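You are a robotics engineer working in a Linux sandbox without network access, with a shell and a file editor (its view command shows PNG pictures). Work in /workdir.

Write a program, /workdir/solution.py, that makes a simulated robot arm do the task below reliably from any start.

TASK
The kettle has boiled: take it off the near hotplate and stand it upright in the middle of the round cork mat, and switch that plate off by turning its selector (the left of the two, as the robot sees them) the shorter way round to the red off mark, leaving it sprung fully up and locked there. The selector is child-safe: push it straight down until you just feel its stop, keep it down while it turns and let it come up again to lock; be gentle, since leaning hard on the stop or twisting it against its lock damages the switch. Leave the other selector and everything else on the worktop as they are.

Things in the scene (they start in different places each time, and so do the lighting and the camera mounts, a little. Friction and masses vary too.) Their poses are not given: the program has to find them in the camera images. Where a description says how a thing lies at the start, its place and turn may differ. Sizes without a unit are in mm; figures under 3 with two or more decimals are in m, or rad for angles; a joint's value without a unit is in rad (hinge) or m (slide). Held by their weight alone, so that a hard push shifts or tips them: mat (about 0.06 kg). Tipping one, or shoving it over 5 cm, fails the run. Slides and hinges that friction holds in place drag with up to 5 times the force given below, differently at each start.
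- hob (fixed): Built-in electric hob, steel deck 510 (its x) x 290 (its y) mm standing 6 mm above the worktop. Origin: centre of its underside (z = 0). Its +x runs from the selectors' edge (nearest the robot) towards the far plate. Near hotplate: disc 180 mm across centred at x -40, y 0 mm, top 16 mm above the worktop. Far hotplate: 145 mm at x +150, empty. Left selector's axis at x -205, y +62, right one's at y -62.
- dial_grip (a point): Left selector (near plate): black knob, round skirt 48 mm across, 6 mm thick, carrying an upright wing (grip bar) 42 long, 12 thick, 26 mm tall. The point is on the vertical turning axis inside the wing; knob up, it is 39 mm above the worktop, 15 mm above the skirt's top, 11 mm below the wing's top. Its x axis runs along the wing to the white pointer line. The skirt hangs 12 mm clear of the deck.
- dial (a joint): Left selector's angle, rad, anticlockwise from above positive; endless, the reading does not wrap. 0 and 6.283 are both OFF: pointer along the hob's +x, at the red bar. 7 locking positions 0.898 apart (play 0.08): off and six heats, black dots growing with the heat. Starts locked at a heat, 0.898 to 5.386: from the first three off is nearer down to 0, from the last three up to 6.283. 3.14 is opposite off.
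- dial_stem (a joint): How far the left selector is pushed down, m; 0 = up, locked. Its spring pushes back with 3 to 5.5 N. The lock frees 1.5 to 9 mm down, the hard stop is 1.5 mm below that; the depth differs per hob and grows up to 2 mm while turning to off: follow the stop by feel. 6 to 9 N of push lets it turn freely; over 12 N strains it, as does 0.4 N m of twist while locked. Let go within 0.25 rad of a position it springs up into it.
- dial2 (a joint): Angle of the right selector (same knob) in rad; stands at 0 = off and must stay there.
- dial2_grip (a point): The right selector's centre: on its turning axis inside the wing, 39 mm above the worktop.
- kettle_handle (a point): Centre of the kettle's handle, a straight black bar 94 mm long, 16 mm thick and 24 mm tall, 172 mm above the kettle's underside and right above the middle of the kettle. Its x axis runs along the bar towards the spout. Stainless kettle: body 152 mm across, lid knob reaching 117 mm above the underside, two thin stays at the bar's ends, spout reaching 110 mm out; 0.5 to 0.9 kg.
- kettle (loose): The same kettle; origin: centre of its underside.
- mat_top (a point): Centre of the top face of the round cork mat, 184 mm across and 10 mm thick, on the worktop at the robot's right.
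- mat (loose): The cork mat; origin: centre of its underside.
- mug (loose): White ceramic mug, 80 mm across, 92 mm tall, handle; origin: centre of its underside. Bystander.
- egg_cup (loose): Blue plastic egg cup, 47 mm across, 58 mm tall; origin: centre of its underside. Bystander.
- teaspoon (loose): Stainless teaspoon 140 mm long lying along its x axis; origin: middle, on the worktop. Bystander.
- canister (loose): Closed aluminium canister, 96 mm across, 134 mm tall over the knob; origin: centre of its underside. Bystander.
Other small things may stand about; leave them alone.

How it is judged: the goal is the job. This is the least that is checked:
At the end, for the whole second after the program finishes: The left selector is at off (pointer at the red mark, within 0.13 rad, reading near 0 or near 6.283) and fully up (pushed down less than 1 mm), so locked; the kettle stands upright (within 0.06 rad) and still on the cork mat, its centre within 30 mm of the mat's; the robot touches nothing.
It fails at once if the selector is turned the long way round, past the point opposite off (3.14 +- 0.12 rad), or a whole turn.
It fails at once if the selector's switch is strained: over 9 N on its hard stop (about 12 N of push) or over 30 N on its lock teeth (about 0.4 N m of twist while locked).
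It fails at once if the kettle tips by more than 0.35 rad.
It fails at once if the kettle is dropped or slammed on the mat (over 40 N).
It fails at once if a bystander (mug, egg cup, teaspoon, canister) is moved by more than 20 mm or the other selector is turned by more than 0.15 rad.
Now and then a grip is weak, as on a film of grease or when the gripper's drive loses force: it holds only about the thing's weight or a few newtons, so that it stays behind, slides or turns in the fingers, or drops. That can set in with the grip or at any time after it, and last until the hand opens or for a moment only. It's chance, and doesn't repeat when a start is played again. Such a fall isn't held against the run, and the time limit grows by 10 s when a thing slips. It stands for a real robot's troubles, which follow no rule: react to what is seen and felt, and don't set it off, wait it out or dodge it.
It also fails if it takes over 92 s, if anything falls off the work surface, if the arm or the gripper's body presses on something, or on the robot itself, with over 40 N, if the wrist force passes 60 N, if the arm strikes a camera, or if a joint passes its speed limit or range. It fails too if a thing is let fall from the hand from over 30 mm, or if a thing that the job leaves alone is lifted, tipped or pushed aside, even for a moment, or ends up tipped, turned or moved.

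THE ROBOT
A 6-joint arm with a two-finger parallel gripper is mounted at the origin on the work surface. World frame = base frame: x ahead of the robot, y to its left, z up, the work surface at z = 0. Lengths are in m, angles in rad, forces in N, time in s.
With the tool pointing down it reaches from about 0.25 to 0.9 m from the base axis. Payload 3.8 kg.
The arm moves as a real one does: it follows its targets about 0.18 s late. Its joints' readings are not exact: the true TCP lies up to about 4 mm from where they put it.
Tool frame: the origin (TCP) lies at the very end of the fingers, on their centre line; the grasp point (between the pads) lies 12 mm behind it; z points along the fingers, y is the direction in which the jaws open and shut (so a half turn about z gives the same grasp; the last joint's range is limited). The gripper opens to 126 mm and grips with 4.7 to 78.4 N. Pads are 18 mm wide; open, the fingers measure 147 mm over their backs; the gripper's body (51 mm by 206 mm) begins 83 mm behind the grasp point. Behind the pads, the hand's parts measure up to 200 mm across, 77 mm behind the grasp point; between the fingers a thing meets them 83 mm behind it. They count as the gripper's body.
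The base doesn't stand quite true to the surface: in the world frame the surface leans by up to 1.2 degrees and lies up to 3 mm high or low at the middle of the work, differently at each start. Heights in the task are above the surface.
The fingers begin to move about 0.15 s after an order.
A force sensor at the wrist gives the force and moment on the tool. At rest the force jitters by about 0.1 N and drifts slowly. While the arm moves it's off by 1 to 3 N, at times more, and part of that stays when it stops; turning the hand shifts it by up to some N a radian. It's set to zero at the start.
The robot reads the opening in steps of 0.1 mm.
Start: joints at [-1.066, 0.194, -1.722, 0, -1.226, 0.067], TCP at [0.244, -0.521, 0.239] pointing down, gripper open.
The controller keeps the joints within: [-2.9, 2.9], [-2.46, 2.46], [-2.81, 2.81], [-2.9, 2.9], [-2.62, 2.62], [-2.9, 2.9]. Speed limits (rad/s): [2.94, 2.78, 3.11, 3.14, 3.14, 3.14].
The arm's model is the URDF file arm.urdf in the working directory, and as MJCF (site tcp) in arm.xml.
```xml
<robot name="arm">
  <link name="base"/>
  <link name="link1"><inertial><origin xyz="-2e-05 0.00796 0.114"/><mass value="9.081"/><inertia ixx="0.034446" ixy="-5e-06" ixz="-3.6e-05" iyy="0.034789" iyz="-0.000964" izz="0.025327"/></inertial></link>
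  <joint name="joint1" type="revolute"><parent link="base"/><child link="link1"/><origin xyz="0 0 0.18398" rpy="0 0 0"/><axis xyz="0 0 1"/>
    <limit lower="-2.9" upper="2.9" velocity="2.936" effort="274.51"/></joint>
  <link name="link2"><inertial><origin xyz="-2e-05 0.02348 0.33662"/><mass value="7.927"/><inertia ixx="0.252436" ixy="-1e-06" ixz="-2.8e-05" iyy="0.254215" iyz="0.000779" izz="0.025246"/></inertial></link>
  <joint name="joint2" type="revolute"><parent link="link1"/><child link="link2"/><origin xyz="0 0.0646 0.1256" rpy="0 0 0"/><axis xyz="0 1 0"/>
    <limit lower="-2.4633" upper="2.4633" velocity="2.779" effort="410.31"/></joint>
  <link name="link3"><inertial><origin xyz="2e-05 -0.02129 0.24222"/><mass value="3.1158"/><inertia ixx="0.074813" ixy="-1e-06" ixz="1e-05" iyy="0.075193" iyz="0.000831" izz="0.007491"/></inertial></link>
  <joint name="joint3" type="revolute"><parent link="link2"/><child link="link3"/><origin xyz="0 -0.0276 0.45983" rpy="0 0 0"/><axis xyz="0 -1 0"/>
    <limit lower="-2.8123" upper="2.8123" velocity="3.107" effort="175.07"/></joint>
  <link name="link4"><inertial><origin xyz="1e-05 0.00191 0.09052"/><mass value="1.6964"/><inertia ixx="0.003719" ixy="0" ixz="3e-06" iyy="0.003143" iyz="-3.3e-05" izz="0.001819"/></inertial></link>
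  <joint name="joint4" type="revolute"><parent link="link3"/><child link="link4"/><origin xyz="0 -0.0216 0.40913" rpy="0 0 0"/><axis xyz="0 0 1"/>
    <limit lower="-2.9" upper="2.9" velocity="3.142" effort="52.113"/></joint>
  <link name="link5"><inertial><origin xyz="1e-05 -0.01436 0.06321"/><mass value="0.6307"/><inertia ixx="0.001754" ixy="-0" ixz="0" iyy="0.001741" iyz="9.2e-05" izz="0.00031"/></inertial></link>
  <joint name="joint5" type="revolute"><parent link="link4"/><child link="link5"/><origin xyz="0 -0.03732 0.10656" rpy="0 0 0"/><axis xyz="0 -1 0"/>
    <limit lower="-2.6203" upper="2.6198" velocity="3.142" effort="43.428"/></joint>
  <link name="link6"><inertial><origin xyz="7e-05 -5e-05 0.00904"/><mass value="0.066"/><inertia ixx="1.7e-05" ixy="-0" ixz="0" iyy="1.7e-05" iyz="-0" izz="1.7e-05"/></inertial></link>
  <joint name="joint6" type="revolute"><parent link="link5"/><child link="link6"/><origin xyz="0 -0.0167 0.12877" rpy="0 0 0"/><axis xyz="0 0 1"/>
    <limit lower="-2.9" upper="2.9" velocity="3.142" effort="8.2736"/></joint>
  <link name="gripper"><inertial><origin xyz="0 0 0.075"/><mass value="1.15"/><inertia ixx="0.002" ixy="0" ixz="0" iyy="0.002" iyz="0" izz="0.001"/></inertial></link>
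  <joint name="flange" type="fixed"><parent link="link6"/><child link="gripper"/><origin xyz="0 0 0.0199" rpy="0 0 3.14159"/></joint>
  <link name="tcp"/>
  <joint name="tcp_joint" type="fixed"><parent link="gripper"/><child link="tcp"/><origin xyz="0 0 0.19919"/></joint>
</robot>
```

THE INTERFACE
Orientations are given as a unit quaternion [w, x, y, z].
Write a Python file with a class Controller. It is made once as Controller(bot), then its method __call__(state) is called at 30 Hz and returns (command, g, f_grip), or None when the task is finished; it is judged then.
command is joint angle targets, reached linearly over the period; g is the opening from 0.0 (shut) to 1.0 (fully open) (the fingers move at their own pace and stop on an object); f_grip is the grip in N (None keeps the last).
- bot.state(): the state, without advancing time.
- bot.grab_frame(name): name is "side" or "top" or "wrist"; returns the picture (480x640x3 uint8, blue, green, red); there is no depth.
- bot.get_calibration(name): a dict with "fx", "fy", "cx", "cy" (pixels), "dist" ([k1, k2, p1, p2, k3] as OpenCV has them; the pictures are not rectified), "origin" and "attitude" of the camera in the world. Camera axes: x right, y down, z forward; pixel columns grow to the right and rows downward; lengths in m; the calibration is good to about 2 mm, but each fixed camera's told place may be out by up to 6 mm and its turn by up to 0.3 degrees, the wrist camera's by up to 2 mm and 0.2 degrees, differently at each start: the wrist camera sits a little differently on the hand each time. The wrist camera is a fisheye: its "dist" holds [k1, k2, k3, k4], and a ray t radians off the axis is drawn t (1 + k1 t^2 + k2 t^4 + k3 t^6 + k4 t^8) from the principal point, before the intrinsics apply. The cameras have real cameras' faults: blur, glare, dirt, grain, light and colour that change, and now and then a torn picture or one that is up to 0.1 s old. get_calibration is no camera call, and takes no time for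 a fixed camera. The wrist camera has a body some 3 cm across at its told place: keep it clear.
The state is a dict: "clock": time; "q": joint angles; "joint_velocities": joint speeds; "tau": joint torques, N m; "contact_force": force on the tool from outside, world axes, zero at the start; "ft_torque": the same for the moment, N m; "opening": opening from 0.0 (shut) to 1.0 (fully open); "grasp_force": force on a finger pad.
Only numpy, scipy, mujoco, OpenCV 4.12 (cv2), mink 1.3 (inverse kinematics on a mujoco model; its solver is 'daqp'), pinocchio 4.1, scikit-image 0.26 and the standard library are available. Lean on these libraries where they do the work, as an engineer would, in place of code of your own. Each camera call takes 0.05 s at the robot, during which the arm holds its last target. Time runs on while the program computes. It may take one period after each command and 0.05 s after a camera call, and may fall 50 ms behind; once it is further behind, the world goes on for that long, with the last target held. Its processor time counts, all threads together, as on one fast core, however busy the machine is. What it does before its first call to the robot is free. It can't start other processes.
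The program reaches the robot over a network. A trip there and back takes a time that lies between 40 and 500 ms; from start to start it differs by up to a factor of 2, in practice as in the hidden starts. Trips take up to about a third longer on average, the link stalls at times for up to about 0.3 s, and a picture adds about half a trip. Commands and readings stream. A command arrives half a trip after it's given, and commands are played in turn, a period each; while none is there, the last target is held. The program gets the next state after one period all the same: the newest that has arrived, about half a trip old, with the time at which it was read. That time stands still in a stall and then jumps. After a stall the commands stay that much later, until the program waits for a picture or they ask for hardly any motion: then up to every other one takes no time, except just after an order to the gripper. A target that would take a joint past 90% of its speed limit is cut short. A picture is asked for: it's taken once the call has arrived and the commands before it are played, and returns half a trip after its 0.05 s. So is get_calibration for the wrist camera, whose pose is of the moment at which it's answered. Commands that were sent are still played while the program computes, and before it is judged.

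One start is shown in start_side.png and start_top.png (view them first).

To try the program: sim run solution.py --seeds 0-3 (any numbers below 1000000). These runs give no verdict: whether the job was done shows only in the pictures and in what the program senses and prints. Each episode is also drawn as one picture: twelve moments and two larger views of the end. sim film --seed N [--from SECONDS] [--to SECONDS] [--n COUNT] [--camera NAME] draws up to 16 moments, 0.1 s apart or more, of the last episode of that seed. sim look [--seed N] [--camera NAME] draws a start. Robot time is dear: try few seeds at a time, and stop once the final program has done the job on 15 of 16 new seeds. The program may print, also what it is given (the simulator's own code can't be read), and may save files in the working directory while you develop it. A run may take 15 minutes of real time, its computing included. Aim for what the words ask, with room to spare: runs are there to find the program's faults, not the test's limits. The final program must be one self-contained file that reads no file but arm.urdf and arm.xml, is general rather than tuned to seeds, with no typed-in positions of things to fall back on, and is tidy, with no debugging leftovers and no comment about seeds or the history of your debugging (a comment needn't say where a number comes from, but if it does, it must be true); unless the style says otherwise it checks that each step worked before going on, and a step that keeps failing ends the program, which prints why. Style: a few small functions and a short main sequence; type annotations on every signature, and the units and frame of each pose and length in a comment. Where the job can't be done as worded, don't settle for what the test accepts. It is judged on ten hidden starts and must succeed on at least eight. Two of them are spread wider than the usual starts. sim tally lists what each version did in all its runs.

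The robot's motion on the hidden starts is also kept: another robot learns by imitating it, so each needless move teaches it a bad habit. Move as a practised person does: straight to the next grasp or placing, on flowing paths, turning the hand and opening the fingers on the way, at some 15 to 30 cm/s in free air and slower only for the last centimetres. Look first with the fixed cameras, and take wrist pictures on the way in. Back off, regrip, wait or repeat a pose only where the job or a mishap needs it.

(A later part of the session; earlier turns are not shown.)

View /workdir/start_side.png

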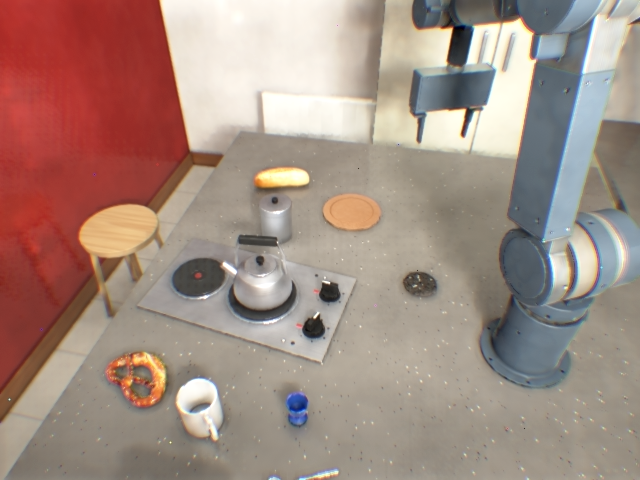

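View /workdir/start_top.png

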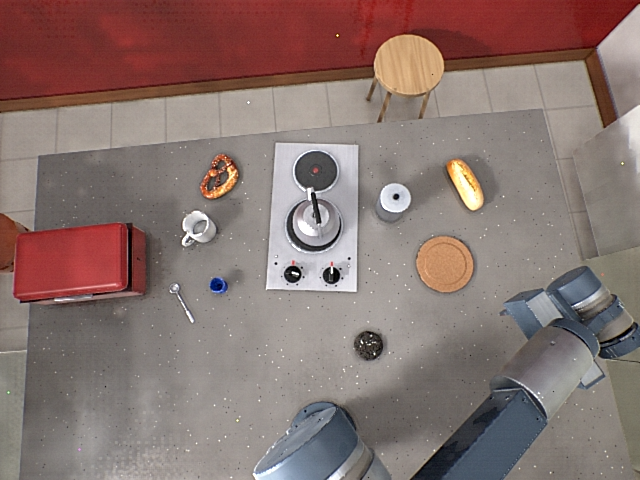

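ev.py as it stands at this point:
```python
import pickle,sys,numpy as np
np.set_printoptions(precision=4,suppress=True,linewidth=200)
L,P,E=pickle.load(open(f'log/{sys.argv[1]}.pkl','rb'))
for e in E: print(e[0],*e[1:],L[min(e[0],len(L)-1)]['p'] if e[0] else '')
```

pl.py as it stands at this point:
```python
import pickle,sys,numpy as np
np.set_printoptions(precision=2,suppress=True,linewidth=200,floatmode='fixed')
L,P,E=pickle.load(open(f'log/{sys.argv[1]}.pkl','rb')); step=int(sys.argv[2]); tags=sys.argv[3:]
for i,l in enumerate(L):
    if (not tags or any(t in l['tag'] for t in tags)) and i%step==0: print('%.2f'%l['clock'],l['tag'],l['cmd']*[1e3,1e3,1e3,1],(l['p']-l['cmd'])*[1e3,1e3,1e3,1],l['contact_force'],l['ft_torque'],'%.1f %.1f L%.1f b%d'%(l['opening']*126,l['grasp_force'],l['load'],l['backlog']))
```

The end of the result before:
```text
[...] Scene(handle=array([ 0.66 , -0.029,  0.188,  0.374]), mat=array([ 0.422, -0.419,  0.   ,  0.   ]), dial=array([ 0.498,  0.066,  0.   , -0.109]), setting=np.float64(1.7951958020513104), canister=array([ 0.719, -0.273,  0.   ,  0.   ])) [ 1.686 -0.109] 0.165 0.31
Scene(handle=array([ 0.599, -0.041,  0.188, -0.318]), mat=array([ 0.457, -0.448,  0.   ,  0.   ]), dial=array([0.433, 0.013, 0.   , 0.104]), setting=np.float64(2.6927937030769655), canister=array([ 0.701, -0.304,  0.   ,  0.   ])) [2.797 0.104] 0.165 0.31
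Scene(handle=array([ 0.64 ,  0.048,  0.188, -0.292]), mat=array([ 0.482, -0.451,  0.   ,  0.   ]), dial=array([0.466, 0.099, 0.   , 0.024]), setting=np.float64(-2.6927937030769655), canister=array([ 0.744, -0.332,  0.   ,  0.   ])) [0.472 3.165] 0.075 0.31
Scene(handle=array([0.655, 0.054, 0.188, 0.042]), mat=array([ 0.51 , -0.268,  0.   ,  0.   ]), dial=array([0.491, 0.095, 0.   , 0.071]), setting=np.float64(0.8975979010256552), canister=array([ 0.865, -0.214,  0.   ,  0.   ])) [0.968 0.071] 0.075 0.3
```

```bash
cd /workdir; cat solution.py devtail.py > dev.py; sim run dev.py --seeds 1,12 | tee out.txt; for n in $(grep -o 'log [0-9_]*' out.txt | cut -c5-); do python ev.py $n; done
```

```text
seed 1: ran (36.93 s, 0.52 s of it while the program computed)
  peaks (forces smoothed over 0.04 s; joint_speed as a share of its limit): {'wrist_N': 15.8, 'joint_speed': 0.18}
  printed:
    the kettle slipped; looking for it
    done: the kettle is on the mat and the plate is off
    log 18581_110
seed 12: ran (32.74 s, 0.46 s of it while the program computed)
  peaks (forces smoothed over 0.04 s; joint_speed as a share of its limit): {'wrist_N': 17.42, 'joint_speed': 0.19}
  printed:
    done: the kettle is on the mat and the plate is off
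    log 18567_90
seed 1 drawn, picture: /workdir/pics/film_18_1.png
seed 12 drawn, picture: /workdir/pics/film_18_12.png
2 run
0 search HOB (array([ 0.685, -0.005,  0.   ,  0.1  ]), 0.7412244081497192) 
0 search HOB (array([ 0.685, -0.005,  0.   ,  0.1  ]), 0.7323474884033203) 
0 refine HOB [ 0.6861 -0.0034  0.      0.0972] 
0 search HOB (array([ 0.685, -0.005,  0.   ,  0.1  ]), 0.61689293384552) 
0 refine HOB [ 0.6865 -0.0047  0.      0.121 ] 
0 search HANDLE (array([ 0.6435, -0.0169,  0.188 ,  0.4292]), 0.6596876978874207) 
0 search MAT (array([ 0.396, -0.372,  0.   ,  0.   ]), 0.7896217703819275) 
0 search CANISTER_KNOB (array([ 0.6962, -0.3073,  0.    ,  0.    ]), 0.7748093605041504) 
0 search POINTER (array([0.4803, 0.0388, 0.    , 0.9948]), 0.7755987048149109) 
0 refine HANDLE [ 0.644  -0.0177  0.188   0.4491] 
0 refine MAT [ 0.3959 -0.3711  0.      0.    ] 
0 refine FINGERTIPS [-0.0006 -0.0004  0.0006  0.    ] 
93 search HANDLE (array([ 0.642 , -0.0277,  0.188 ,  0.4491]), 0.7373467087745667) [ 0.6301 -0.0249  0.2433  0.448 ]
93 refine HANDLE [ 0.6449 -0.0265  0.188   0.4594] [ 0.6301 -0.0249  0.2433  0.448 ]
214 search HANDLE (array([ 0.6439, -0.026 ,  0.182 ,  0.4595]), 0.7439201474189758) [ 0.597  -0.0501  0.3132  0.4598]
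214 refine HANDLE [ 0.6455 -0.0259  0.182   0.4595] [ 0.597  -0.0501  0.3132  0.4598]
247 search HANDLE (array([ 0.6395, -0.0279,  0.182 ,  0.4595]), 0.7497090101242065) [ 0.6322 -0.0325  0.2372  0.4595]
247 refine HANDLE [ 0.6401 -0.0285  0.182   0.4562] [ 0.6322 -0.0325  0.2372  0.4595]
375 refine HANDLE [ 0.3972 -0.3786  0.2198  0.4574] [ 0.3972 -0.3793  0.2064  0.4574]
572 search MARKS (array([0.4792, 0.028 , 0.    , 0.0972]), 0.8031651973724365) [0.4694 0.0157 0.0759 0.994 ]
572 refine MARKS [0.48   0.0288 0.0028 0.1054] [0.4694 0.0157 0.0759 0.994 ]
572 search POINTER (array([0.482 , 0.0308, 0.0028, 1.003 ]), 0.9066644906997681) [0.4694 0.0157 0.0759 0.994 ]
572 refine POINTER [0.482  0.0309 0.0028 1.0044] [0.4694 0.0157 0.0759 0.994 ]
972 search MARKS (array([0.48  , 0.0288, 0.0028, 0.1054]), 0.8214609026908875) [0.4654 0.0272 0.0778 0.1044]
972 refine MARKS [0.4805 0.0291 0.003  0.1026] [0.4654 0.0272 0.0778 0.1044]
972 search POINTER (array([0.4835, 0.0301, 0.003 , 0.1026]), 0.893871545791626) [0.4654 0.0272 0.0778 0.1044]
972 refine POINTER [0.4835 0.0296 0.003  0.1246] [0.4654 0.0272 0.0778 0.1044]
0 search HOB (array([0.7  , 0.045, 0.   , 0.05 ]), 0.7492977380752563) 
0 search HOB (array([0.697, 0.045, 0.   , 0.05 ]), 0.7380650043487549) 
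0 refine HOB [0.6984 0.0463 0.     0.0709] 
0 search HOB (array([0.7  , 0.048, 0.   , 0.05 ]), 0.6419934034347534) 
0 refine HOB [0.7008 0.0492 0.     0.0871] 
0 search HANDLE (array([0.6537, 0.0539, 0.188 , 0.0292]), 0.7720514535903931) 
0 search MAT (array([ 0.5098, -0.272 ,  0.    ,  0.    ]), 0.7982774376869202) 
0 search CANISTER_KNOB (array([ 0.8645, -0.2143,  0.    ,  0.    ]), 0.752202570438385) 
0 search POINTER (array([0.4907, 0.0951, 0.    , 0.9685]), 0.7812994718551636) 
0 refine HANDLE [0.6545 0.054  0.188  0.0422] 
0 refine MAT [ 0.5105 -0.2682  0.      0.    ] 
0 refine FINGERTIPS [ 0.0009  0.001  -0.0005  0.    ] 
101 search HANDLE (array([0.6465, 0.05  , 0.188 , 0.0422]), 0.7572871446609497) [0.6393 0.0528 0.2433 0.0412]
101 refine HANDLE [0.6484 0.0497 0.188  0.042 ] [0.6393 0.0528 0.2433 0.0412]
222 refine HANDLE [ 0.5046 -0.2716  0.2064  0.0426] [ 0.5046 -0.2723  0.2065  0.0426]
469 search MARKS (array([0.4856, 0.0887, 0.    , 0.0709]), 0.8220112919807434) [0.4765 0.078  0.0758 0.968 ]
469 refine MARKS [0.4856 0.0888 0.0011 0.0775] [0.4765 0.078  0.0758 0.968 ]
469 search POINTER (array([0.4866, 0.0918, 0.0011, 0.9751]), 0.9018777012825012) [0.4765 0.078  0.0758 0.968 ]
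469 refine POINTER [0.4867 0.0916 0.0011 0.9919] [0.4765 0.078  0.0758 0.968 ]
852 search MARKS (array([0.4866, 0.0898, 0.0011, 0.0775]), 0.8170793056488037) [0.4708 0.0879 0.0759 0.0753]
852 refine MARKS [0.4865 0.0896 0.0019 0.0785] [0.4708 0.0879 0.0759 0.0753]
852 search POINTER (array([0.4885, 0.0906, 0.0019, 0.0785]), 0.8903621435165405) [0.4708 0.0879 0.0759 0.0753]
852 refine POINTER [0.4885 0.0904 0.0019 0.049 ] [0.4708 0.0879 0.0759 0.0753]
```

```bash
cd /workdir; python pl.py 18581_110 3 | awk '$1>5 && $1<10' ; python pl.py 18581_110 3 set_k;  python pl.py 18581_110 4 push turn_d | cut -c1-170
```

```bash
cd /workdir;  python pl.py 18567_90 4 | awk '$1>8' | cut -c1-170
```

View /workdir/pics/film_18_12.png

```text
5.05 grasp_kettle/move [637.75 -25.40 207.13   0.45] [-7.39  1.14 35.45 -0.01] [0.01 1.48 0.41] [ 0.03 -0.01  0.02] 56.2 0.0 L0.0 b0
5.15 grasp_kettle/move [641.21 -25.94 190.08   0.46] [-10.93   1.82  50.49  -0.01] [-0.50  1.40  1.03] [-0.00  0.06  0.02] 46.4 0.0 L0.0 b0
5.25 grasp_kettle/move [643.60 -26.31 178.33   0.46] [-8.34  2.31 56.29 -0.01] [0.33 1.88 0.48] [ 0.02 -0.03  0.03] 45.2 0.0 L0.0 b0
5.35 grasp_kettle/move [644.66 -26.48 173.09   0.46] [-6.01  2.55 47.32 -0.00] [0.29 0.33 0.77] [ 0.01 -0.02  0.02] 45.0 0.0 L0.0 b0
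5.45 grasp_kettle/move [644.88 -26.52 172.02   0.46] [-5.00  2.62 29.17 -0.00] [ 0.51  1.31 -0.64] [ 0.00 -0.02  0.02] 45.0 0.0 L0.0 b0
5.55 grasp_kettle/wait [644.88 -26.52 172.00   0.46] [-3.72  2.65 12.87  0.00] [ 0.80  1.28 -0.55] [ 0.02 -0.01  0.03] 45.0 0.0 L0.0 b0
5.65 grasp_kettle/wait [644.88 -26.52 172.00   0.46] [-2.09  2.68  3.60  0.00] [ 0.54  1.58 -1.53] [-0.00 -0.01  0.03] 45.0 0.0 L0.0 b0
5.75 grasp_kettle/wait [644.88 -26.52 172.00   0.46] [-0.68  2.64  0.69  0.00] [ 0.53  2.00 -0.19] [ 0.02 -0.00  0.02] 45.0 0.0 L0.0 b0
5.85 grasp_kettle/wait [644.88 -26.52 172.00   0.46] [0.14 1.79 0.57 0.00] [ 0.14  1.28 -0.12] [0.02 0.00 0.03] 43.4 0.0 L0.0 b0
5.95 grasp_kettle/wait [644.88 -26.52 172.00   0.46] [0.41 0.91 0.58 0.00] [-0.21  1.72 -0.17] [ 0.00 -0.00  0.03] 26.0 0.0 L0.0 b0
6.05 carry_kettle/move [644.88 -26.52 172.15   0.46] [0.59 0.40 0.38 0.00] [ 1.47  3.25 -0.80] [ 0.59 -0.15  0.02] 15.7 55.0 L0.0 b0
6.15 carry_kettle/move [644.88 -26.52 173.29   0.46] [ 0.59  0.38 -0.77  0.00] [1.30 5.47 3.86] [ 1.03 -0.15  0.03] 15.7 55.0 L0.0 b0
6.25 carry_kettle/move [644.88 -26.52 177.11   0.46] [ 0.34  0.32 -4.80  0.00] [0.23 2.44 1.86] [ 0.24 -0.01 -0.02] 15.8 17.3 L0.0 b0
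6.35 carry_kettle/move [644.88 -26.52 185.90   0.46] [  0.19   0.28 -13.73   0.00] [ 0.84 -0.19  0.79] [-0.23 -0.18 -0.03] 15.8 16.0 L0.0 b0
6.45 carry_kettle/move [644.59 -26.94 199.97   0.46] [  0.40   0.55 -27.84   0.00] [-1.19  4.88  1.14] [ 0.76  0.27 -0.01] 15.8 16.0 L0.0 b0
6.55 carry_kettle/move [642.09 -30.49 215.18   0.46] [  2.79   4.05 -43.05  -0.00] [ 0.95  4.90 -0.14] [ 0.67 -0.05 -0.02] 15.8 16.0 L0.0 b0
6.65 carry_kettle/move [634.96 -40.66 225.87   0.46] [  6.70  14.06 -52.31  -0.00] [ 1.60 -1.22 -2.72] [-0.68 -0.39  0.02] 16.0 16.0 L0.0 b0
6.75 carry_kettle/move [622.84 -57.91 230.25   0.46] [ 18.15  30.77 -45.86  -0.00] [ 1.57 -0.86 -2.16] [-0.55 -0.28  0.00] 15.8 16.0 L0.0 b0
6.85 carry_kettle/move [608.01 -79.04 231.13   0.46] [ 34.06  50.09 -28.72   0.00] [ 0.42  1.21 -0.07] [-0.06 -0.02  0.02] 9.0 0.0 L0.0 b0
6.95 carry_kettle/move [596.32 -95.70 231.61   0.46] [ 43.72  60.76 -12.84   0.00] [-1.23  2.72  0.06] [0.09 0.02 0.03] 1.1 0.0 L0.0 b0
7.05 carry_kettle/move [ 589.64 -105.22  231.88    0.46] [45.01 57.31 -1.01  0.00] [2.18 2.16 0.91] [ 0.08 -0.10  0.02] 0.5 0.0 L0.0 b0
7.15 carry_kettle/move [ 587.97 -107.60  231.95    0.46] [32.48 40.87  1.69  0.00] [0.28 2.93 0.29] [ 0.00 -0.00  0.03] 0.5 0.0 L0.0 b0
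7.25 wait [ 587.97 -107.60  231.95    0.46] [16.25 21.95  1.17 -0.00] [-0.59  0.59 -0.43] [-0.06  0.05  0.02] 0.5 0.0 L0.0 b0
7.35 wait [ 587.97 -107.60  231.95    0.46] [ 4.97  8.16  1.06 -0.00] [-1.23 -0.15  0.13] [-0.07  0.05  0.02] 0.5 0.0 L0.0 b0
7.45 find_lost_kettle/move [ 587.97 -107.60  232.63    0.46] [-0.18  1.42  0.33 -0.00] [-0.54  1.00  0.19] [-0.05  0.07  0.04] 0.5 0.0 L0.0 b0
7.55 find_lost_kettle/move [ 587.97 -107.60  237.67    0.46] [-0.21 -0.05 -5.05 -0.00] [ 0.09  1.20 -0.08] [-0.00  0.01  0.02] 6.7 0.0 L0.0 b0
7.65 find_lost_kettle/move [ 587.97 -107.60  251.17    0.46] [  0.05  -0.07 -18.72  -0.00] [0.50 1.34 0.07] [ 0.01 -0.02  0.02] 26.6 0.0 L0.0 b0
7.74 find_lost_kettle/move [ 588.09 -106.83  272.35    0.46] [ -0.11  -0.84 -40.03  -0.00] [0.58 1.45 0.32] [ 0.01 -0.01  0.03] 46.9 0.0 L0.0 b0
7.85 find_lost_kettle/move [ 588.93 -101.59  293.37    0.46] [ -0.86  -6.09 -60.29  -0.00] [ 0.41  1.76 -0.31] [-0.01 -0.04  0.03] 66.5 0.0 L0.0 b0
7.95 find_lost_kettle/move [591.03 -88.45 306.54   0.46] [ -6.19 -18.85 -67.42  -0.00] [ 0.60  1.43 -1.04] [0.02 0.02 0.03] 69.6 0.0 L0.0 b0
8.05 find_lost_kettle/move [593.84 -70.84 311.37   0.46] [ -8.34 -36.54 -54.74  -0.00] [-0.62  2.43 -1.31] [ 0.02 -0.01  0.03] 69.9 0.0 L0.0 b0
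8.15 find_lost_kettle/move [596.04 -57.06 312.00   0.46] [ -8.31 -49.89 -33.30  -0.00] [ 0.52 -0.10  0.59] [-0.07 -0.00  0.02] 69.9 0.0 L0.0 b0
8.25 find_lost_kettle/move [596.97 -51.21 312.00   0.46] [ -6.96 -48.81 -15.15  -0.01] [-0.77  0.48  0.91] [-0.10  0.00  0.03] 69.9 0.0 L0.0 b0
8.35 find_lost_kettle/move [597.13 -50.23 312.00   0.46] [ -4.44 -34.64  -4.80  -0.01] [-0.64  1.11  0.89] [-0.02  0.00  0.03] 69.9 0.0 L0.0 b0
8.45 find_lost_kettle/sight_handle/_l/look/wait [597.13 -50.22 312.00   0.46] [ -2.28 -17.35  -1.35  -0.00] [1.10 2.28 0.09] [ 0.07 -0.00  0.02] 69.9 0.0 L0.0 b0
8.55 find_lost_kettle/sight_handle/_l/look/wait [597.13 -50.22 312.00   0.46] [-1.21 -5.35 -0.25  0.00] [0.15 2.67 0.33] [ 0.10 -0.01  0.02] 69.9 0.0 L0.0 b0
8.65 find_lost_kettle/sight_handle/_l/look/wait [597.13 -50.22 312.00   0.46] [-0.65 -0.53  0.40  0.00] [ 0.16  1.88 -0.05] [ 0.04 -0.01  0.01] 69.9 0.0 L0.0 b0
9.09 grasp_kettle/move [597.41 -50.08 311.40   0.46] [-0.35 -0.01  1.92  0.00] [ 0.14  1.38 -0.03] [0.00 0.02 0.02] 69.9 0.0 L0.0 b0
9.19 grasp_kettle/move [599.49 -49.02 306.93   0.46] [-2.40 -1.07  6.43  0.00] [0.20 1.35 0.20] [0.00 0.00 0.02] 69.9 0.0 L0.0 b0
9.29 grasp_kettle/move [605.07 -46.20 294.97   0.46] [-7.94 -3.88 18.36  0.00] [0.08 1.89 0.51] [0.00 0.00 0.04] 69.9 0.0 L0.0 b0
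9.39 grasp_kettle/move [613.94 -41.72 275.93   0.46] [-16.80  -8.37  36.50  -0.00] [-0.04  1.41 -0.06] [ 0.01 -0.00  0.02] 69.9 0.0 L0.0 b0
9.49 grasp_kettle/move [623.06 -37.11 256.36   0.46] [-25.89 -12.96  53.79  -0.00] [0.20 1.22 0.20] [-0.03  0.01  0.02] 69.9 0.0 L0.0 b0
9.59 grasp_kettle/move [629.15 -34.03 243.30   0.46] [-26.95 -14.57  60.45  -0.00] [-0.16  1.52  1.34] [-0.03  0.02  0.02] 69.9 0.0 L0.0 b0
9.69 grasp_kettle/move [631.65 -32.77 237.94   0.46] [-20.16 -12.21  52.66  -0.00] [1.11 1.60 1.65] [ 0.01 -0.02  0.02] 69.9 0.0 L0.0 b0
9.78 grasp_kettle/move [632.08 -32.55 237.01   0.46] [-13.10  -8.05  35.21  -0.00] [0.69 0.75 0.84] [ 0.01 -0.03  0.01] 69.9 0.0 L0.0 b0
9.89 grasp_kettle/sight_handle/_l/look/wait [632.09 -32.55 237.00   0.46] [-7.08 -3.46 14.21  0.00] [ 0.72  1.41 -1.06] [ 0.03 -0.02  0.02] 69.9 0.0 L0.0 b0
9.99 grasp_kettle/sight_handle/_l/look/wait [632.09 -32.55 237.00   0.46] [-3.37 -0.97  3.25  0.00] [ 0.36  1.71 -1.41] [ 0.02 -0.02  0.03] 69.9 0.0 L0.0 b0
14.47 set_kettle_down/_l/look/wait [ 396.84 -379.90  206.00    0.46] [ 2.10  1.82 13.13 -0.00] [-0.34  0.93 -7.50] [-0.23  0.06  0.01] 15.6 55.0 L0.0 b0
14.57 set_kettle_down/_l/look/wait [ 396.84 -379.90  206.00    0.46] [-0.25  1.27  4.47 -0.00] [-0.45  1.88 -8.33] [-0.03  0.19  0.03] 15.6 55.0 L0.0 b0
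14.96 set_kettle_down/move [ 396.84 -379.90  205.96    0.46] [0.40 0.64 0.47 0.00] [ 0.15  1.53 -7.26] [-0.02  0.06  0.02] 15.6 55.0 L0.0 b0
15.06 set_kettle_down/move [ 396.84 -379.90  204.50    0.46] [0.46 0.58 1.94 0.00] [ 0.56  1.75 -7.32] [0.02 0.03 0.01] 15.6 55.0 L0.0 b0
15.16 set_kettle_down/move [ 396.84 -379.90  198.53    0.46] [0.16 0.20 7.91 0.00] [-0.03  1.15 -7.02] [-0.03  0.07  0.01] 15.6 55.0 L0.0 b0
15.26 set_kettle_down/move [ 396.84 -379.90  189.16    0.46] [-0.08  0.01 16.98 -0.00] [ 0.33  1.47 -7.71] [-0.03  0.04  0.02] 15.6 55.0 L0.0 b0
15.36 set_kettle_down/move [ 396.84 -379.90  182.58    0.46] [ 0.31 -0.40 22.72 -0.00] [ 0.39  1.11 -6.36] [-0.00  0.13  0.03] 15.6 55.0 L0.0 b0
15.46 set_kettle_down/move [ 396.84 -379.90  180.69    0.46] [ 0.86 -0.85 21.37 -0.00] [ 0.36  0.96 -6.20] [-0.03  0.02  0.01] 15.6 55.0 L0.0 b0
15.56 set_kettle_down/creep [ 396.84 -379.90  180.39    0.46] [ 0.51 -0.55 14.36 -0.00] [ 0.27  0.81 -6.81] [-0.05  0.05  0.01] 15.6 55.0 L0.0 b0
15.66 set_kettle_down/creep [ 396.84 -379.90  179.79    0.46] [-0.47  0.26  6.45 -0.00] [-0.16  1.92 -8.17] [-0.00  0.09  0.02] 15.6 55.0 L0.0 b0
15.75 set_kettle_down/creep [ 396.84 -379.90  179.19    0.46] [-1.01  0.71  2.27 -0.00] [-0.37  2.20 -8.48] [0.02 0.11 0.03] 15.6 55.0 L0.0 b0
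15.86 set_kettle_down/creep [ 396.84 -379.90  178.59    0.46] [-0.47  0.25  1.68 -0.00] [-0.39  1.45 -7.42] [-0.03  0.06  0.02] 15.6 55.0 L0.0 b0
15.96 set_kettle_down/creep [ 396.84 -379.90  177.99    0.46] [ 0.06 -0.18  2.29 -0.00] [-0.28  1.45 -7.07] [-0.02  0.05  0.03] 15.6 55.0 L0.0 b0
16.06 set_kettle_down/creep [ 396.84 -379.90  177.39    0.46] [ 0.39 -0.46  2.89 -0.00] [-0.09  0.93 -7.19] [-0.01  0.05  0.02] 15.6 55.0 L0.0 b0
16.16 set_kettle_down/creep [ 396.84 -379.90  176.79    0.46] [ 0.26 -0.35  2.91 -0.00] [ 0.06  1.36 -6.82] [-0.02  0.06  0.03] 15.6 55.0 L0.0 b0
16.26 set_kettle_down/creep [ 396.84 -379.90  176.19    0.46] [-0.10 -0.05  2.29 -0.00] [-0.07  1.63 -7.13] [-0.01  0.08  0.00] 15.6 55.0 L0.0 b0
16.36 set_kettle_down/creep [ 396.84 -379.90  175.59    0.46] [-0.16  0.00  2.00 -0.00] [ 0.04  1.38 -7.37] [-0.02  0.07  0.02] 15.6 55.0 L0.0 b0
16.46 set_kettle_down/creep [ 396.84 -379.90  174.99    0.46] [-0.10 -0.06  2.06 -0.00] [ 0.11  1.23 -7.26] [-0.02  0.05  0.02] 15.6 55.0 L0.0 b0
16.56 set_kettle_down/creep [ 396.84 -379.90  174.39    0.46] [-0.05 -0.09  2.14 -0.00] [ 0.08  1.40 -7.52] [-0.03  0.07  0.02] 15.6 55.0 L0.0 b0
16.66 set_kettle_down/creep [ 396.84 -379.90  173.79    0.46] [-0.06 -0.08  2.17 -0.00] [-0.02  1.63 -7.05] [-0.01  0.07  0.03] 15.6 55.0 L0.0 b0
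16.75 set_kettle_down/creep [ 396.84 -379.90  173.19    0.46] [-0.07 -0.07  2.21 -0.00] [-0.28  1.52 -6.73] [-0.02  0.07  0.02] 15.6 55.0 L0.0 b0
16.86 set_kettle_down/creep [ 396.84 -379.90  172.59    0.46] [-0.07 -0.07  2.16 -0.00] [ 0.11  1.62 -7.26] [-0.02  0.07  0.03] 15.6 55.0 L0.0 b0
16.95 set_kettle_down/creep [ 396.84 -379.90  171.99    0.46] [-0.07 -0.07  2.21 -0.00] [-0.24  1.25 -7.06] [-0.03  0.08  0.03] 15.6 55.0 L0.0 b0
17.06 set_kettle_down/creep [ 396.84 -379.90  171.39    0.46] [-0.07 -0.07  2.16 -0.00] [-0.01  1.17 -6.89] [-0.01  0.06  0.01] 15.6 55.0 L0.0 b0
17.16 set_kettle_down/creep [ 396.84 -379.90  170.79    0.46] [-0.07 -0.07  2.16 -0.00] [ 0.14  1.67 -6.84] [-0.01  0.06  0.03] 15.6 55.0 L0.0 b0
17.26 set_kettle_down/creep [ 396.84 -379.90  170.19    0.46] [-0.07 -0.07  2.16 -0.00] [-0.11  1.35 -7.18] [-0.02  0.06  0.02] 15.6 55.0 L0.0 b0
17.36 set_kettle_down/creep [ 396.84 -379.90  169.59    0.46] [-0.07 -0.07  2.16 -0.00] [ 0.49  1.34 -7.37] [-0.02  0.07  0.04] 15.6 55.0 L0.0 b0
17.46 set_kettle_down/creep [ 396.84 -379.90  168.99    0.46] [-0.07 -0.07  2.16 -0.00] [ 0.39  1.41 -7.01] [-0.02  0.06  0.04] 15.6 55.0 L0.0 b0
17.56 set_kettle_down/creep [ 396.84 -379.90  168.39    0.46] [-0.07 -0.07  2.16 -0.00] [ 0.04  1.51 -7.28] [-0.01  0.06  0.03] 15.6 55.0 L0.0 b0
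17.66 set_kettle_down/creep [ 396.84 -379.90  167.79    0.46] [-0.07 -0.07  2.16 -0.00] [-0.09  1.48 -7.44] [0.00 0.07 0.02] 15.6 55.0 L0.0 b0
17.76 set_kettle_down/creep [ 396.84 -379.90  167.19    0.46] [-0.07 -0.07  2.16 -0.00] [ 0.19  1.85 -7.26] [-0.02  0.07  0.04] 15.6 55.0 L0.0 b0
17.86 set_kettle_down/creep [ 396.84 -379.90  166.59    0.46] [-0.07 -0.07  2.16 -0.00] [ 0.55  1.93 -6.87] [-0.02  0.06  0.02] 15.6 55.0 L0.0 b0
17.96 set_kettle_down/creep [ 396.84 -379.90  165.99    0.46] [-0.07 -0.07  2.16 -0.00] [ 0.07  1.76 -7.51] [-0.01  0.07  0.03] 15.6 55.0 L0.0 b0
18.05 set_kettle_down/creep [ 396.84 -379.90  165.39    0.46] [-0.07 -0.07  2.21 -0.00] [ 0.12  1.63 -7.14] [-0.01  0.07  0.03] 15.6 55.0 L0.0 b0
18.16 set_kettle_down/creep [ 396.84 -379.90  164.79    0.46] [-0.07 -0.07  2.16 -0.00] [ 0.22  1.11 -7.00] [-0.01  0.05  0.02] 15.6 55.0 L0.0 b0
18.26 set_kettle_down/creep [ 396.84 -379.90  164.19    0.46] [-0.07 -0.07  2.16 -0.00] [ 0.58  1.11 -7.04] [-0.03  0.07  0.01] 15.6 55.0 L0.0 b0
18.36 set_kettle_down/creep [ 396.84 -379.90  163.59    0.46] [-0.07 -0.07  2.16 -0.00] [ 0.12  1.27 -7.02] [-0.01  0.07  0.02] 15.6 55.0 L0.0 b0
18.46 set_kettle_down/creep [ 396.84 -379.90  162.99    0.46] [-0.07 -0.08  2.16 -0.00] [-0.17  0.97 -6.89] [-0.03  0.08  0.02] 15.6 55.0 L0.0 b0
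18.56 set_kettle_down/creep [ 396.84 -379.90  162.39    0.46] [-0.07 -0.09  2.17 -0.00] [-0.77  0.43 -4.25] [-0.23  0.19  0.02] 15.6 55.0 L0.0 b0
21.81 push_dial/move [469.03  16.42  74.99   0.99] [ 0.37 -0.75  0.93 -0.00] [0.13 1.60 0.38] [ 0.01 -0.00  0.02] 70.1 0.0 L0.0 b0
22.00 push_dial/move [469.87  17.37  73.74   1.00] [-0.69 -1.71  1.59 -0.00] [-0.17  1.29  0.04] [-0.02 -0.00  0.03] 70.1 0.0 L0.0 b0
22.13 push_dial/move [473.50  21.45  67.57   1.00] [-4.41 -5.26  7.57 -0.00] [ 0.03  1.86 -0.08] [ 0.02 -0.01  0.03] 70.1 0.0 L0.0 b0
22.27 push_dial/move [477.97  26.48  55.96   1.00] [-8.79 -9.89 18.74 -0.01] [0.36 1.43 0.26] [ 0.00 -0.01  0.01] 56.2 0.0 L0.0 b0
22.40 push_dial/move [479.87  28.61  43.16   1.00] [-10.41 -10.28  27.89  -0.01] [-0.42  1.73  0.59] [ 0.00 -0.00  0.03] 28.4 0.0 L0.0 b0
22.53 push_dial/move [480.00  28.76  34.24   1.00] [-8.83 -6.34 27.57 -0.00] [-0.54  1.91 -0.01] [0.01 0.04 0.03] 22.4 0.0 L0.0 b0
22.67 push_dial/move [480.00  28.76  31.05   1.00] [-3.25 -1.96 19.59 -0.00] [0.38 1.27 0.34] [ 0.02 -0.04  0.02] 22.1 0.0 L0.0 b0
22.79 push_dial/move [480.00  28.76  30.79   1.00] [-1.06 -0.35  9.48  0.00] [-0.07  1.88 -0.17] [ 0.03 -0.01  0.02] 22.1 0.0 L0.0 b0
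22.93 push_dial/creep [480.00  28.76  30.12   1.00] [ 0.65 -0.01  3.81  0.00] [ 0.24  2.04 -0.03] [ 0.03 -0.01  0.02] 22.1 0.0 L0.0 b0
23.07 push_dial/creep [480.00  28.76  29.46   1.00] [1.76 0.15 2.75 0.00] [-0.27  2.38  0.23] [ 0.02 -0.00  0.03] 22.1 0.0 L0.0 b0
23.20 push_dial/creep [480.00  28.76  28.79   1.00] [2.37 0.23 3.29 0.00] [0.08 2.09 0.31] [ 0.01 -0.00  0.02] 22.1 0.0 L0.0 b0
23.33 push_dial/creep [480.00  28.76  28.12   1.00] [2.38 0.24 3.25 0.00] [-0.19  1.84  0.49] [ 0.02 -0.02  0.02] 22.1 0.0 L0.0 b0
23.47 push_dial/creep [480.00  28.76  27.46   1.00] [0.89 0.02 2.36 0.00] [0.02 1.79 0.30] [0.02 0.01 0.02] 22.1 0.0 L0.0 b0
23.60 push_dial/creep [480.00  28.76  26.79   1.00] [ 0.31 -0.06  1.99  0.00] [-0.00  1.86  0.11] [ 0.00 -0.00  0.02] 22.1 0.0 L0.0 b0
23.73 push_dial/creep [480.00  28.76  26.12   1.00] [ 0.24 -0.07  1.93  0.00] [-0.02  1.80 -0.10] [ 0.01 -0.00  0.02] 22.1 0.0 L0.0 b0
23.87 push_dial/creep [480.00  28.76  25.46   1.00] [ 0.15 -0.08  1.89  0.00] [0.01 1.68 0.14] [ 0.01 -0.00  0.02] 22.1 0.0 L0.0 b0
24.00 push_dial/creep [480.00  28.76  24.79   1.00] [ 0.09 -0.09  1.85  0.00] [0.13 2.23 0.10] [0.01 0.01 0.03] 22.1 0.0 L0.0 b0
24.13 push_dial/creep [480.00  28.76  24.12   1.00] [ 0.07 -0.09  1.84  0.00] [-0.26  1.63  0.36] [0.00 0.02 0.04] 22.1 0.1 L0.0 b0
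24.27 push_dial/wait [480.00  28.76  23.96   1.00] [ 0.07 -0.09  1.48  0.00] [-1.28  1.93  3.42] [0.10 0.26 0.01] 22.1 1.5 L0.4 b0
24.40 push_dial/wait [480.00  28.76  23.96   1.00] [ 0.11 -0.08  0.86  0.00] [-1.93  2.43  3.12] [0.12 0.45 0.02] 22.1 1.6 L0.2 b0
24.53 push_dial/wait [480.00  28.76  23.96   1.00] [-0.13 -0.11  0.10  0.00] [-2.41  2.88  3.35] [0.23 0.51 0.02] 20.3 1.7 L0.1 b0
24.67 push_dial/wait [480.00  28.76  23.96   1.00] [ 0.53 -0.13 -0.03  0.00] [ 2.45 -9.66  3.52] [-2.35 -0.44  0.01] 11.9 10.2 L0.5 b0
24.80 push_dial/creep [480.00  28.76  23.76   1.00] [ 0.53 -0.13  0.16  0.00] [ 2.30 -9.50  3.37] [-2.36 -0.41  0.02] 11.9 10.2 L0.2 b0
24.93 push_dial/creep [480.00  28.76  23.56   1.00] [ 0.53 -0.13  0.36  0.00] [ 2.26 -9.49  3.47] [-2.35 -0.40  0.02] 11.9 10.2 L0.3 b0
25.07 push_dial/creep [480.00  28.76  23.36   1.00] [ 0.53 -0.13  0.57  0.00] [ 2.40 -9.78  3.41] [-2.35 -0.40  0.02] 11.9 10.2 L0.3 b0
25.20 push_dial/creep [480.00  28.76  23.16   1.00] [ 0.53 -0.13  0.76  0.00] [ 2.40 -9.65  3.47] [-2.35 -0.41  0.01] 11.9 10.2 L0.3 b0
25.33 push_dial/creep [480.00  28.76  22.96   1.00] [ 0.54 -0.13  0.97  0.00] [ 2.55 -9.64  3.53] [-2.37 -0.40  0.03] 11.9 10.2 L0.4 b0
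25.47 push_dial/creep [480.00  28.76  22.76   1.00] [ 0.53 -0.13  0.87  0.00] [ 2.09 -9.64  3.51] [-2.35 -0.39  0.02] 11.9 10.2 L0.5 b0
25.60 push_dial/creep [480.00  28.76  22.56   1.00] [ 0.52 -0.14  0.65  0.00] [ 2.58 -9.37  3.64] [-2.34 -0.43  0.02] 11.9 10.2 L0.2 b0
25.73 push_dial/creep [480.00  28.76  22.36   1.00] [ 0.52 -0.13  0.67  0.00] [ 2.65 -9.58  3.58] [-2.35 -0.38  0.02] 11.9 10.2 L0.2 b0
25.87 push_dial/creep [480.00  28.76  22.16   1.00] [ 0.53 -0.13  0.69  0.00] [ 2.10 -9.18  3.55] [-2.34 -0.35  0.02] 11.9 10.2 L0.3 b0
26.00 push_dial/creep [480.00  28.76  21.96   1.00] [ 0.53 -0.13  0.71  0.00] [ 2.14 -9.48  3.74] [-2.35 -0.31  0.02] 11.9 10.2 L0.4 b0
26.13 push_dial/creep [480.00  28.76  21.76   1.00] [ 0.53 -0.13  0.72  0.00] [ 1.68 -9.70  3.41] [-2.34 -0.28  0.01] 11.9 10.2 L0.1 b0
26.27 push_dial/creep [480.00  28.76  21.56   1.00] [ 0.53 -0.13  0.74  0.00] [ 1.78 -9.67  3.67] [-2.36 -0.24  0.02] 11.9 10.2 L0.1 b0
26.40 push_dial/creep [480.00  28.76  21.36   1.00] [ 0.53 -0.13  0.76  0.00] [ 1.68 -9.57  3.55] [-2.36 -0.20  0.02] 11.9 10.2 L0.1 b0
26.53 push_dial/creep [480.00  28.76  21.16   1.00] [ 0.53 -0.13  0.77  0.00] [  1.10 -10.00   3.53] [-2.35 -0.16  0.02] 11.9 10.2 L-0.1 b0
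26.67 push_dial/creep [480.00  28.76  20.96   1.00] [ 0.53 -0.13  0.79  0.00] [ 1.21 -9.89  4.01] [-2.35 -0.13  0.01] 11.9 10.2 L0.2 b0
26.80 push_dial/creep [480.00  28.76  20.76   1.00] [ 0.53 -0.13  0.81  0.00] [  0.80 -10.07   4.09] [-2.36 -0.10  0.01] 11.9 10.2 L0.4 b0
26.93 push_dial/creep [480.00  28.76  20.56   1.00] [ 0.54 -0.13  0.82  0.00] [ 0.81 -9.95  3.99] [-2.37 -0.07  0.01] 11.9 10.2 L0.4 b0
27.07 push_dial/creep [480.00  28.76  20.36   1.00] [ 0.53 -0.13  0.84  0.00] [ 0.70 -9.97  4.08] [-2.36 -0.03  0.01] 11.9 10.2 L0.3 b0
27.20 push_dial/creep [480.00  28.76  20.16   1.00] [ 0.54 -0.13  0.85  0.00] [  0.54 -10.01   3.99] [-2.35  0.01  0.00] 11.9 10.2 L0.3 b0
27.33 push_dial/creep [480.00  28.76  19.96   1.00] [ 0.54 -0.13  0.87  0.00] [  0.31 -10.05   3.93] [-2.38  0.05  0.01] 11.9 10.2 L0.0 b0
27.47 push_dial/creep [480.00  28.76  19.76   1.00] [ 0.50 -0.13  0.73  0.00] [ 1.43 -9.76  3.88] [-2.33 -0.25  0.01] 11.9 10.2 L0.1 b0
27.60 push_dial/creep [480.00  28.76  19.56   1.00] [ 0.50 -0.13  0.74  0.00] [ 1.51 -9.72  4.07] [-2.32 -0.23  0.02] 11.9 10.2 L0.1 b0
27.73 push_dial/creep [480.00  28.76  19.36   1.00] [ 0.50 -0.14  0.75  0.00] [ 1.20 -9.71  4.16] [-2.32 -0.22  0.01] 11.9 10.2 L0.1 b0
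27.87 push_dial/creep [480.00  28.76  19.16   1.00] [ 0.50 -0.13  0.77  0.00] [ 1.03 -9.43  4.21] [-2.32 -0.16  0.02] 11.9 10.2 L0.3 b0
28.00 push_dial/creep [480.00  28.76  18.96   1.00] [ 0.50 -0.13  0.78  0.00] [ 1.00 -9.57  4.48] [-2.32 -0.14  0.01] 11.9 10.2 L0.3 b0
28.13 push_dial/creep [480.00  28.76  18.76   1.00] [ 0.50 -0.13  0.80  0.00] [ 1.16 -9.53  4.45] [-2.33 -0.10  0.02] 11.9 10.2 L0.4 b0
28.27 push_dial/creep [480.00  28.76  18.56   1.00] [ 0.50 -0.13  0.82  0.00] [ 0.95 -9.61  4.47] [-2.32 -0.08  0.02] 11.9 10.2 L0.2 b0
28.40 push_dial/creep [480.00  28.76  18.36   1.00] [ 0.51 -0.13  0.83  0.00] [ 1.06 -9.72  4.24] [-2.33 -0.03  0.01] 11.9 10.2 L0.1 b0
28.53 push_dial/creep [480.00  28.76  18.16   1.00] [ 0.51 -0.13  0.84  0.00] [ 0.54 -9.82  4.59] [-2.34 -0.01  0.00] 11.9 10.2 L0.4 b0
28.67 push_dial/creep [480.00  28.76  17.96   1.00] [ 0.51 -0.13  0.86  0.00] [ 0.34 -9.89  4.24] [-2.32  0.04  0.03] 11.9 10.2 L0.2 b0
28.80 push_dial/creep [480.00  28.76  17.76   1.00] [ 0.51 -0.13  0.87  0.00] [ 0.21 -9.76  4.58] [-2.33  0.07  0.01] 11.9 10.2 L0.2 b0
28.93 push_dial/creep [480.00  28.76  17.56   1.00] [ 0.51 -0.13  0.89  0.00] [ 0.47 -9.58  4.52] [-2.33  0.08  0.02] 11.9 10.2 L0.2 b0
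29.07 push_dial/creep [480.00  28.76  17.36   1.00] [ 0.46 -0.14  0.73  0.00] [ 1.86 -9.03  4.56] [-2.29 -0.21  0.02] 11.9 10.2 L0.4 b0
29.20 push_dial/creep [480.00  28.76  17.16   1.00] [ 0.47 -0.14  0.76  0.00] [ 1.65 -9.17  4.80] [-2.29 -0.17  0.01] 11.9 10.2 L0.3 b0
29.32 push_dial/creep [480.00  28.76  16.96   1.00] [ 0.47 -0.14  0.79  0.00] [ 1.12 -9.41  4.43] [-2.29 -0.16  0.02] 11.9 10.2 L0.1 b0
29.47 push_dial/creep [480.00  28.76  16.76   1.00] [ 0.47 -0.13  0.79  0.00] [ 1.09 -9.20  4.74] [-2.28 -0.11  0.02] 11.9 10.2 L0.2 b0
29.60 push_dial/creep [480.00  28.76  16.56   1.00] [ 0.47 -0.13  0.80  0.00] [ 1.06 -9.24  5.14] [-2.29 -0.09  0.01] 11.9 10.2 L0.5 b0
29.73 push_dial/creep [480.00  28.76  16.36   1.00] [ 0.47 -0.13  0.82  0.00] [ 0.71 -9.23  4.92] [-2.29 -0.05  0.02] 11.9 10.2 L0.4 b0
29.87 push_dial/creep [480.00  28.76  16.16   1.00] [ 0.47 -0.14  0.83  0.00] [ 0.59 -9.40  5.14] [-2.31 -0.02  0.02] 11.9 10.2 L0.4 b0
30.00 push_dial/creep [480.00  28.76  15.96   1.00] [ 0.48 -0.13  0.85  0.00] [ 0.49 -9.33  4.87] [-2.30  0.03  0.01] 11.9 10.2 L0.4 b0
30.13 push_dial/creep [480.00  28.76  15.76   1.00] [ 0.48 -0.14  0.87  0.00] [ 0.12 -9.44  4.93] [-2.30  0.06  0.02] 11.9 10.2 L0.4 b0
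30.27 push_dial/creep [480.00  28.76  15.56   1.00] [ 0.48 -0.13  0.88  0.00] [ 0.11 -9.21  5.12] [-2.28  0.08  0.02] 11.9 10.2 L0.4 b0
30.40 push_dial/creep [480.00  28.76  15.36   1.00] [ 0.48 -0.13  0.89  0.00] [ 0.01 -8.93  5.03] [-2.29  0.11  0.01] 11.9 10.2 L0.4 b0
30.53 push_dial/creep [480.00  28.76  15.16   1.00] [ 0.48 -0.13  0.91  0.00] [-0.22 -8.98  5.43] [-2.30  0.16  0.02] 11.9 10.2 L0.6 b0
30.67 push_dial [480.00  28.66  15.13   1.00] [ 0.48 -0.04  0.79  0.00] [-0.48 -9.20  7.00] [-2.33  0.23  0.00] 11.9 10.2 L1.8 b0
30.80 push_dial [480.00  28.46  15.29   1.00] [0.48 0.17 0.52 0.00] [-0.86 -9.45  8.81] [-2.37  0.31  0.02] 11.9 10.2 L3.4 b0
30.93 turn_dial [480.00  28.26  15.37   1.00] [0.48 0.37 0.34 0.00] [-0.91 -9.64  9.83] [-2.39  0.34  0.01] 11.9 10.2 L4.8 b0
31.07 turn_dial [480.00  28.05  15.33   0.97] [0.48 0.57 0.37 0.03] [-0.98 -9.52  9.89] [-2.40  0.35  0.02] 11.9 10.2 L4.9 b0
31.20 turn_dial [480.00  27.84  15.38   0.92] [0.48 0.78 0.32 0.08] [-0.92 -9.53  9.90] [-2.39  0.33  0.02] 11.9 10.2 L5.0 b0
31.32 turn_dial [480.00  27.64  15.48   0.86] [0.48 0.98 0.22 0.13] [-1.47 -9.90  9.43] [-2.40  0.33  0.02] 11.9 10.2 L4.9 b0
31.47 turn_dial [480.00  27.43  15.54   0.80] [0.48 1.19 0.16 0.16] [-1.17 -9.89  9.57] [-2.39  0.30  0.02] 11.9 10.2 L5.0 b0
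31.60 turn_dial [480.00  27.23  15.52   0.74] [0.48 1.40 0.18 0.16] [-1.24 -9.67  8.56] [-2.39  0.27  0.04] 11.9 10.2 L4.0 b0
31.73 turn_dial [480.00  27.03  15.50   0.68] [0.48 1.60 0.20 0.17] [ -1.31 -10.12   8.73] [-2.37  0.23  0.03] 11.9 10.2 L3.5 b0
31.87 turn_dial [480.00  26.82  15.54   0.62] [0.40 1.79 0.11 0.17] [ 1.66 -9.51  8.70] [-2.33 -0.38  0.02] 11.9 10.2 L3.6 b0
32.00 turn_dial [480.00  26.62  15.59   0.56] [ 0.43  2.00 -0.02  0.17] [ 0.89 -9.88  8.57] [-2.37 -0.16  0.02] 11.9 10.2 L3.9 b0
32.13 turn_dial [480.00  26.41  15.55   0.50] [0.43 2.20 0.01 0.17] [  0.69 -10.05   7.97] [-2.39 -0.17  0.02] 11.9 10.2 L3.0 b0
32.27 turn_dial [480.01  26.21  15.54   0.44] [0.42 2.41 0.03 0.17] [ 0.65 -9.94  8.08] [-2.39 -0.22  0.02] 11.9 10.1 L3.1 b0
32.40 turn_dial [480.01  26.00  15.53   0.38] [0.41 2.62 0.03 0.17] [ 1.32 -9.69  6.97] [-2.41 -0.25  0.04] 11.9 10.1 L2.3 b0
32.53 turn_dial [480.02  25.79  15.51   0.32] [0.40 2.82 0.05 0.17] [ 1.00 -9.89  6.67] [-2.43 -0.26  0.02] 11.9 10.1 L2.1 b0
32.67 turn_dial [480.03  25.58  15.46   0.26] [0.39 3.03 0.10 0.17] [ 1.46 -9.60  6.79] [-2.42 -0.26  0.03] 11.9 10.1 L1.8 b0
32.79 turn_dial [480.04  25.38  15.44   0.20] [0.38 3.24 0.12 0.17] [ 1.20 -9.31  6.44] [-2.42 -0.26  0.02] 11.9 10.0 L1.9 b0
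32.93 turn_dial [480.05  25.17  15.42   0.15] [0.37 3.45 0.14 0.17] [ 1.08 -9.14  6.91] [-2.36 -0.24  0.03] 11.9 10.1 L2.0 b0
33.06 turn_dial [480.05  24.97  15.38   0.11] [0.35 3.65 0.17 0.15] [ 0.78 -9.45  6.44] [-2.35 -0.24  0.02] 11.9 10.1 L1.6 b0
33.20 turn_dial [480.06  24.80  15.30   0.11] [0.36 3.71 0.24 0.09] [ 1.07 -5.52  6.38] [-1.47 -0.17  0.02] 11.9 10.1 L1.4 b0
33.33 turn_dial [480.06  24.76  15.28   0.11] [0.37 3.62 0.27 0.04] [ 0.73 -1.00  6.18] [-0.44 -0.07  0.01] 11.9 10.0 L1.4 b0
33.47 turn_dial [480.06  24.76  15.23   0.11] [0.38 3.58 0.32 0.02] [0.31 1.28 5.98] [-0.02 -0.04  0.02] 11.9 10.0 L1.0 b0
```

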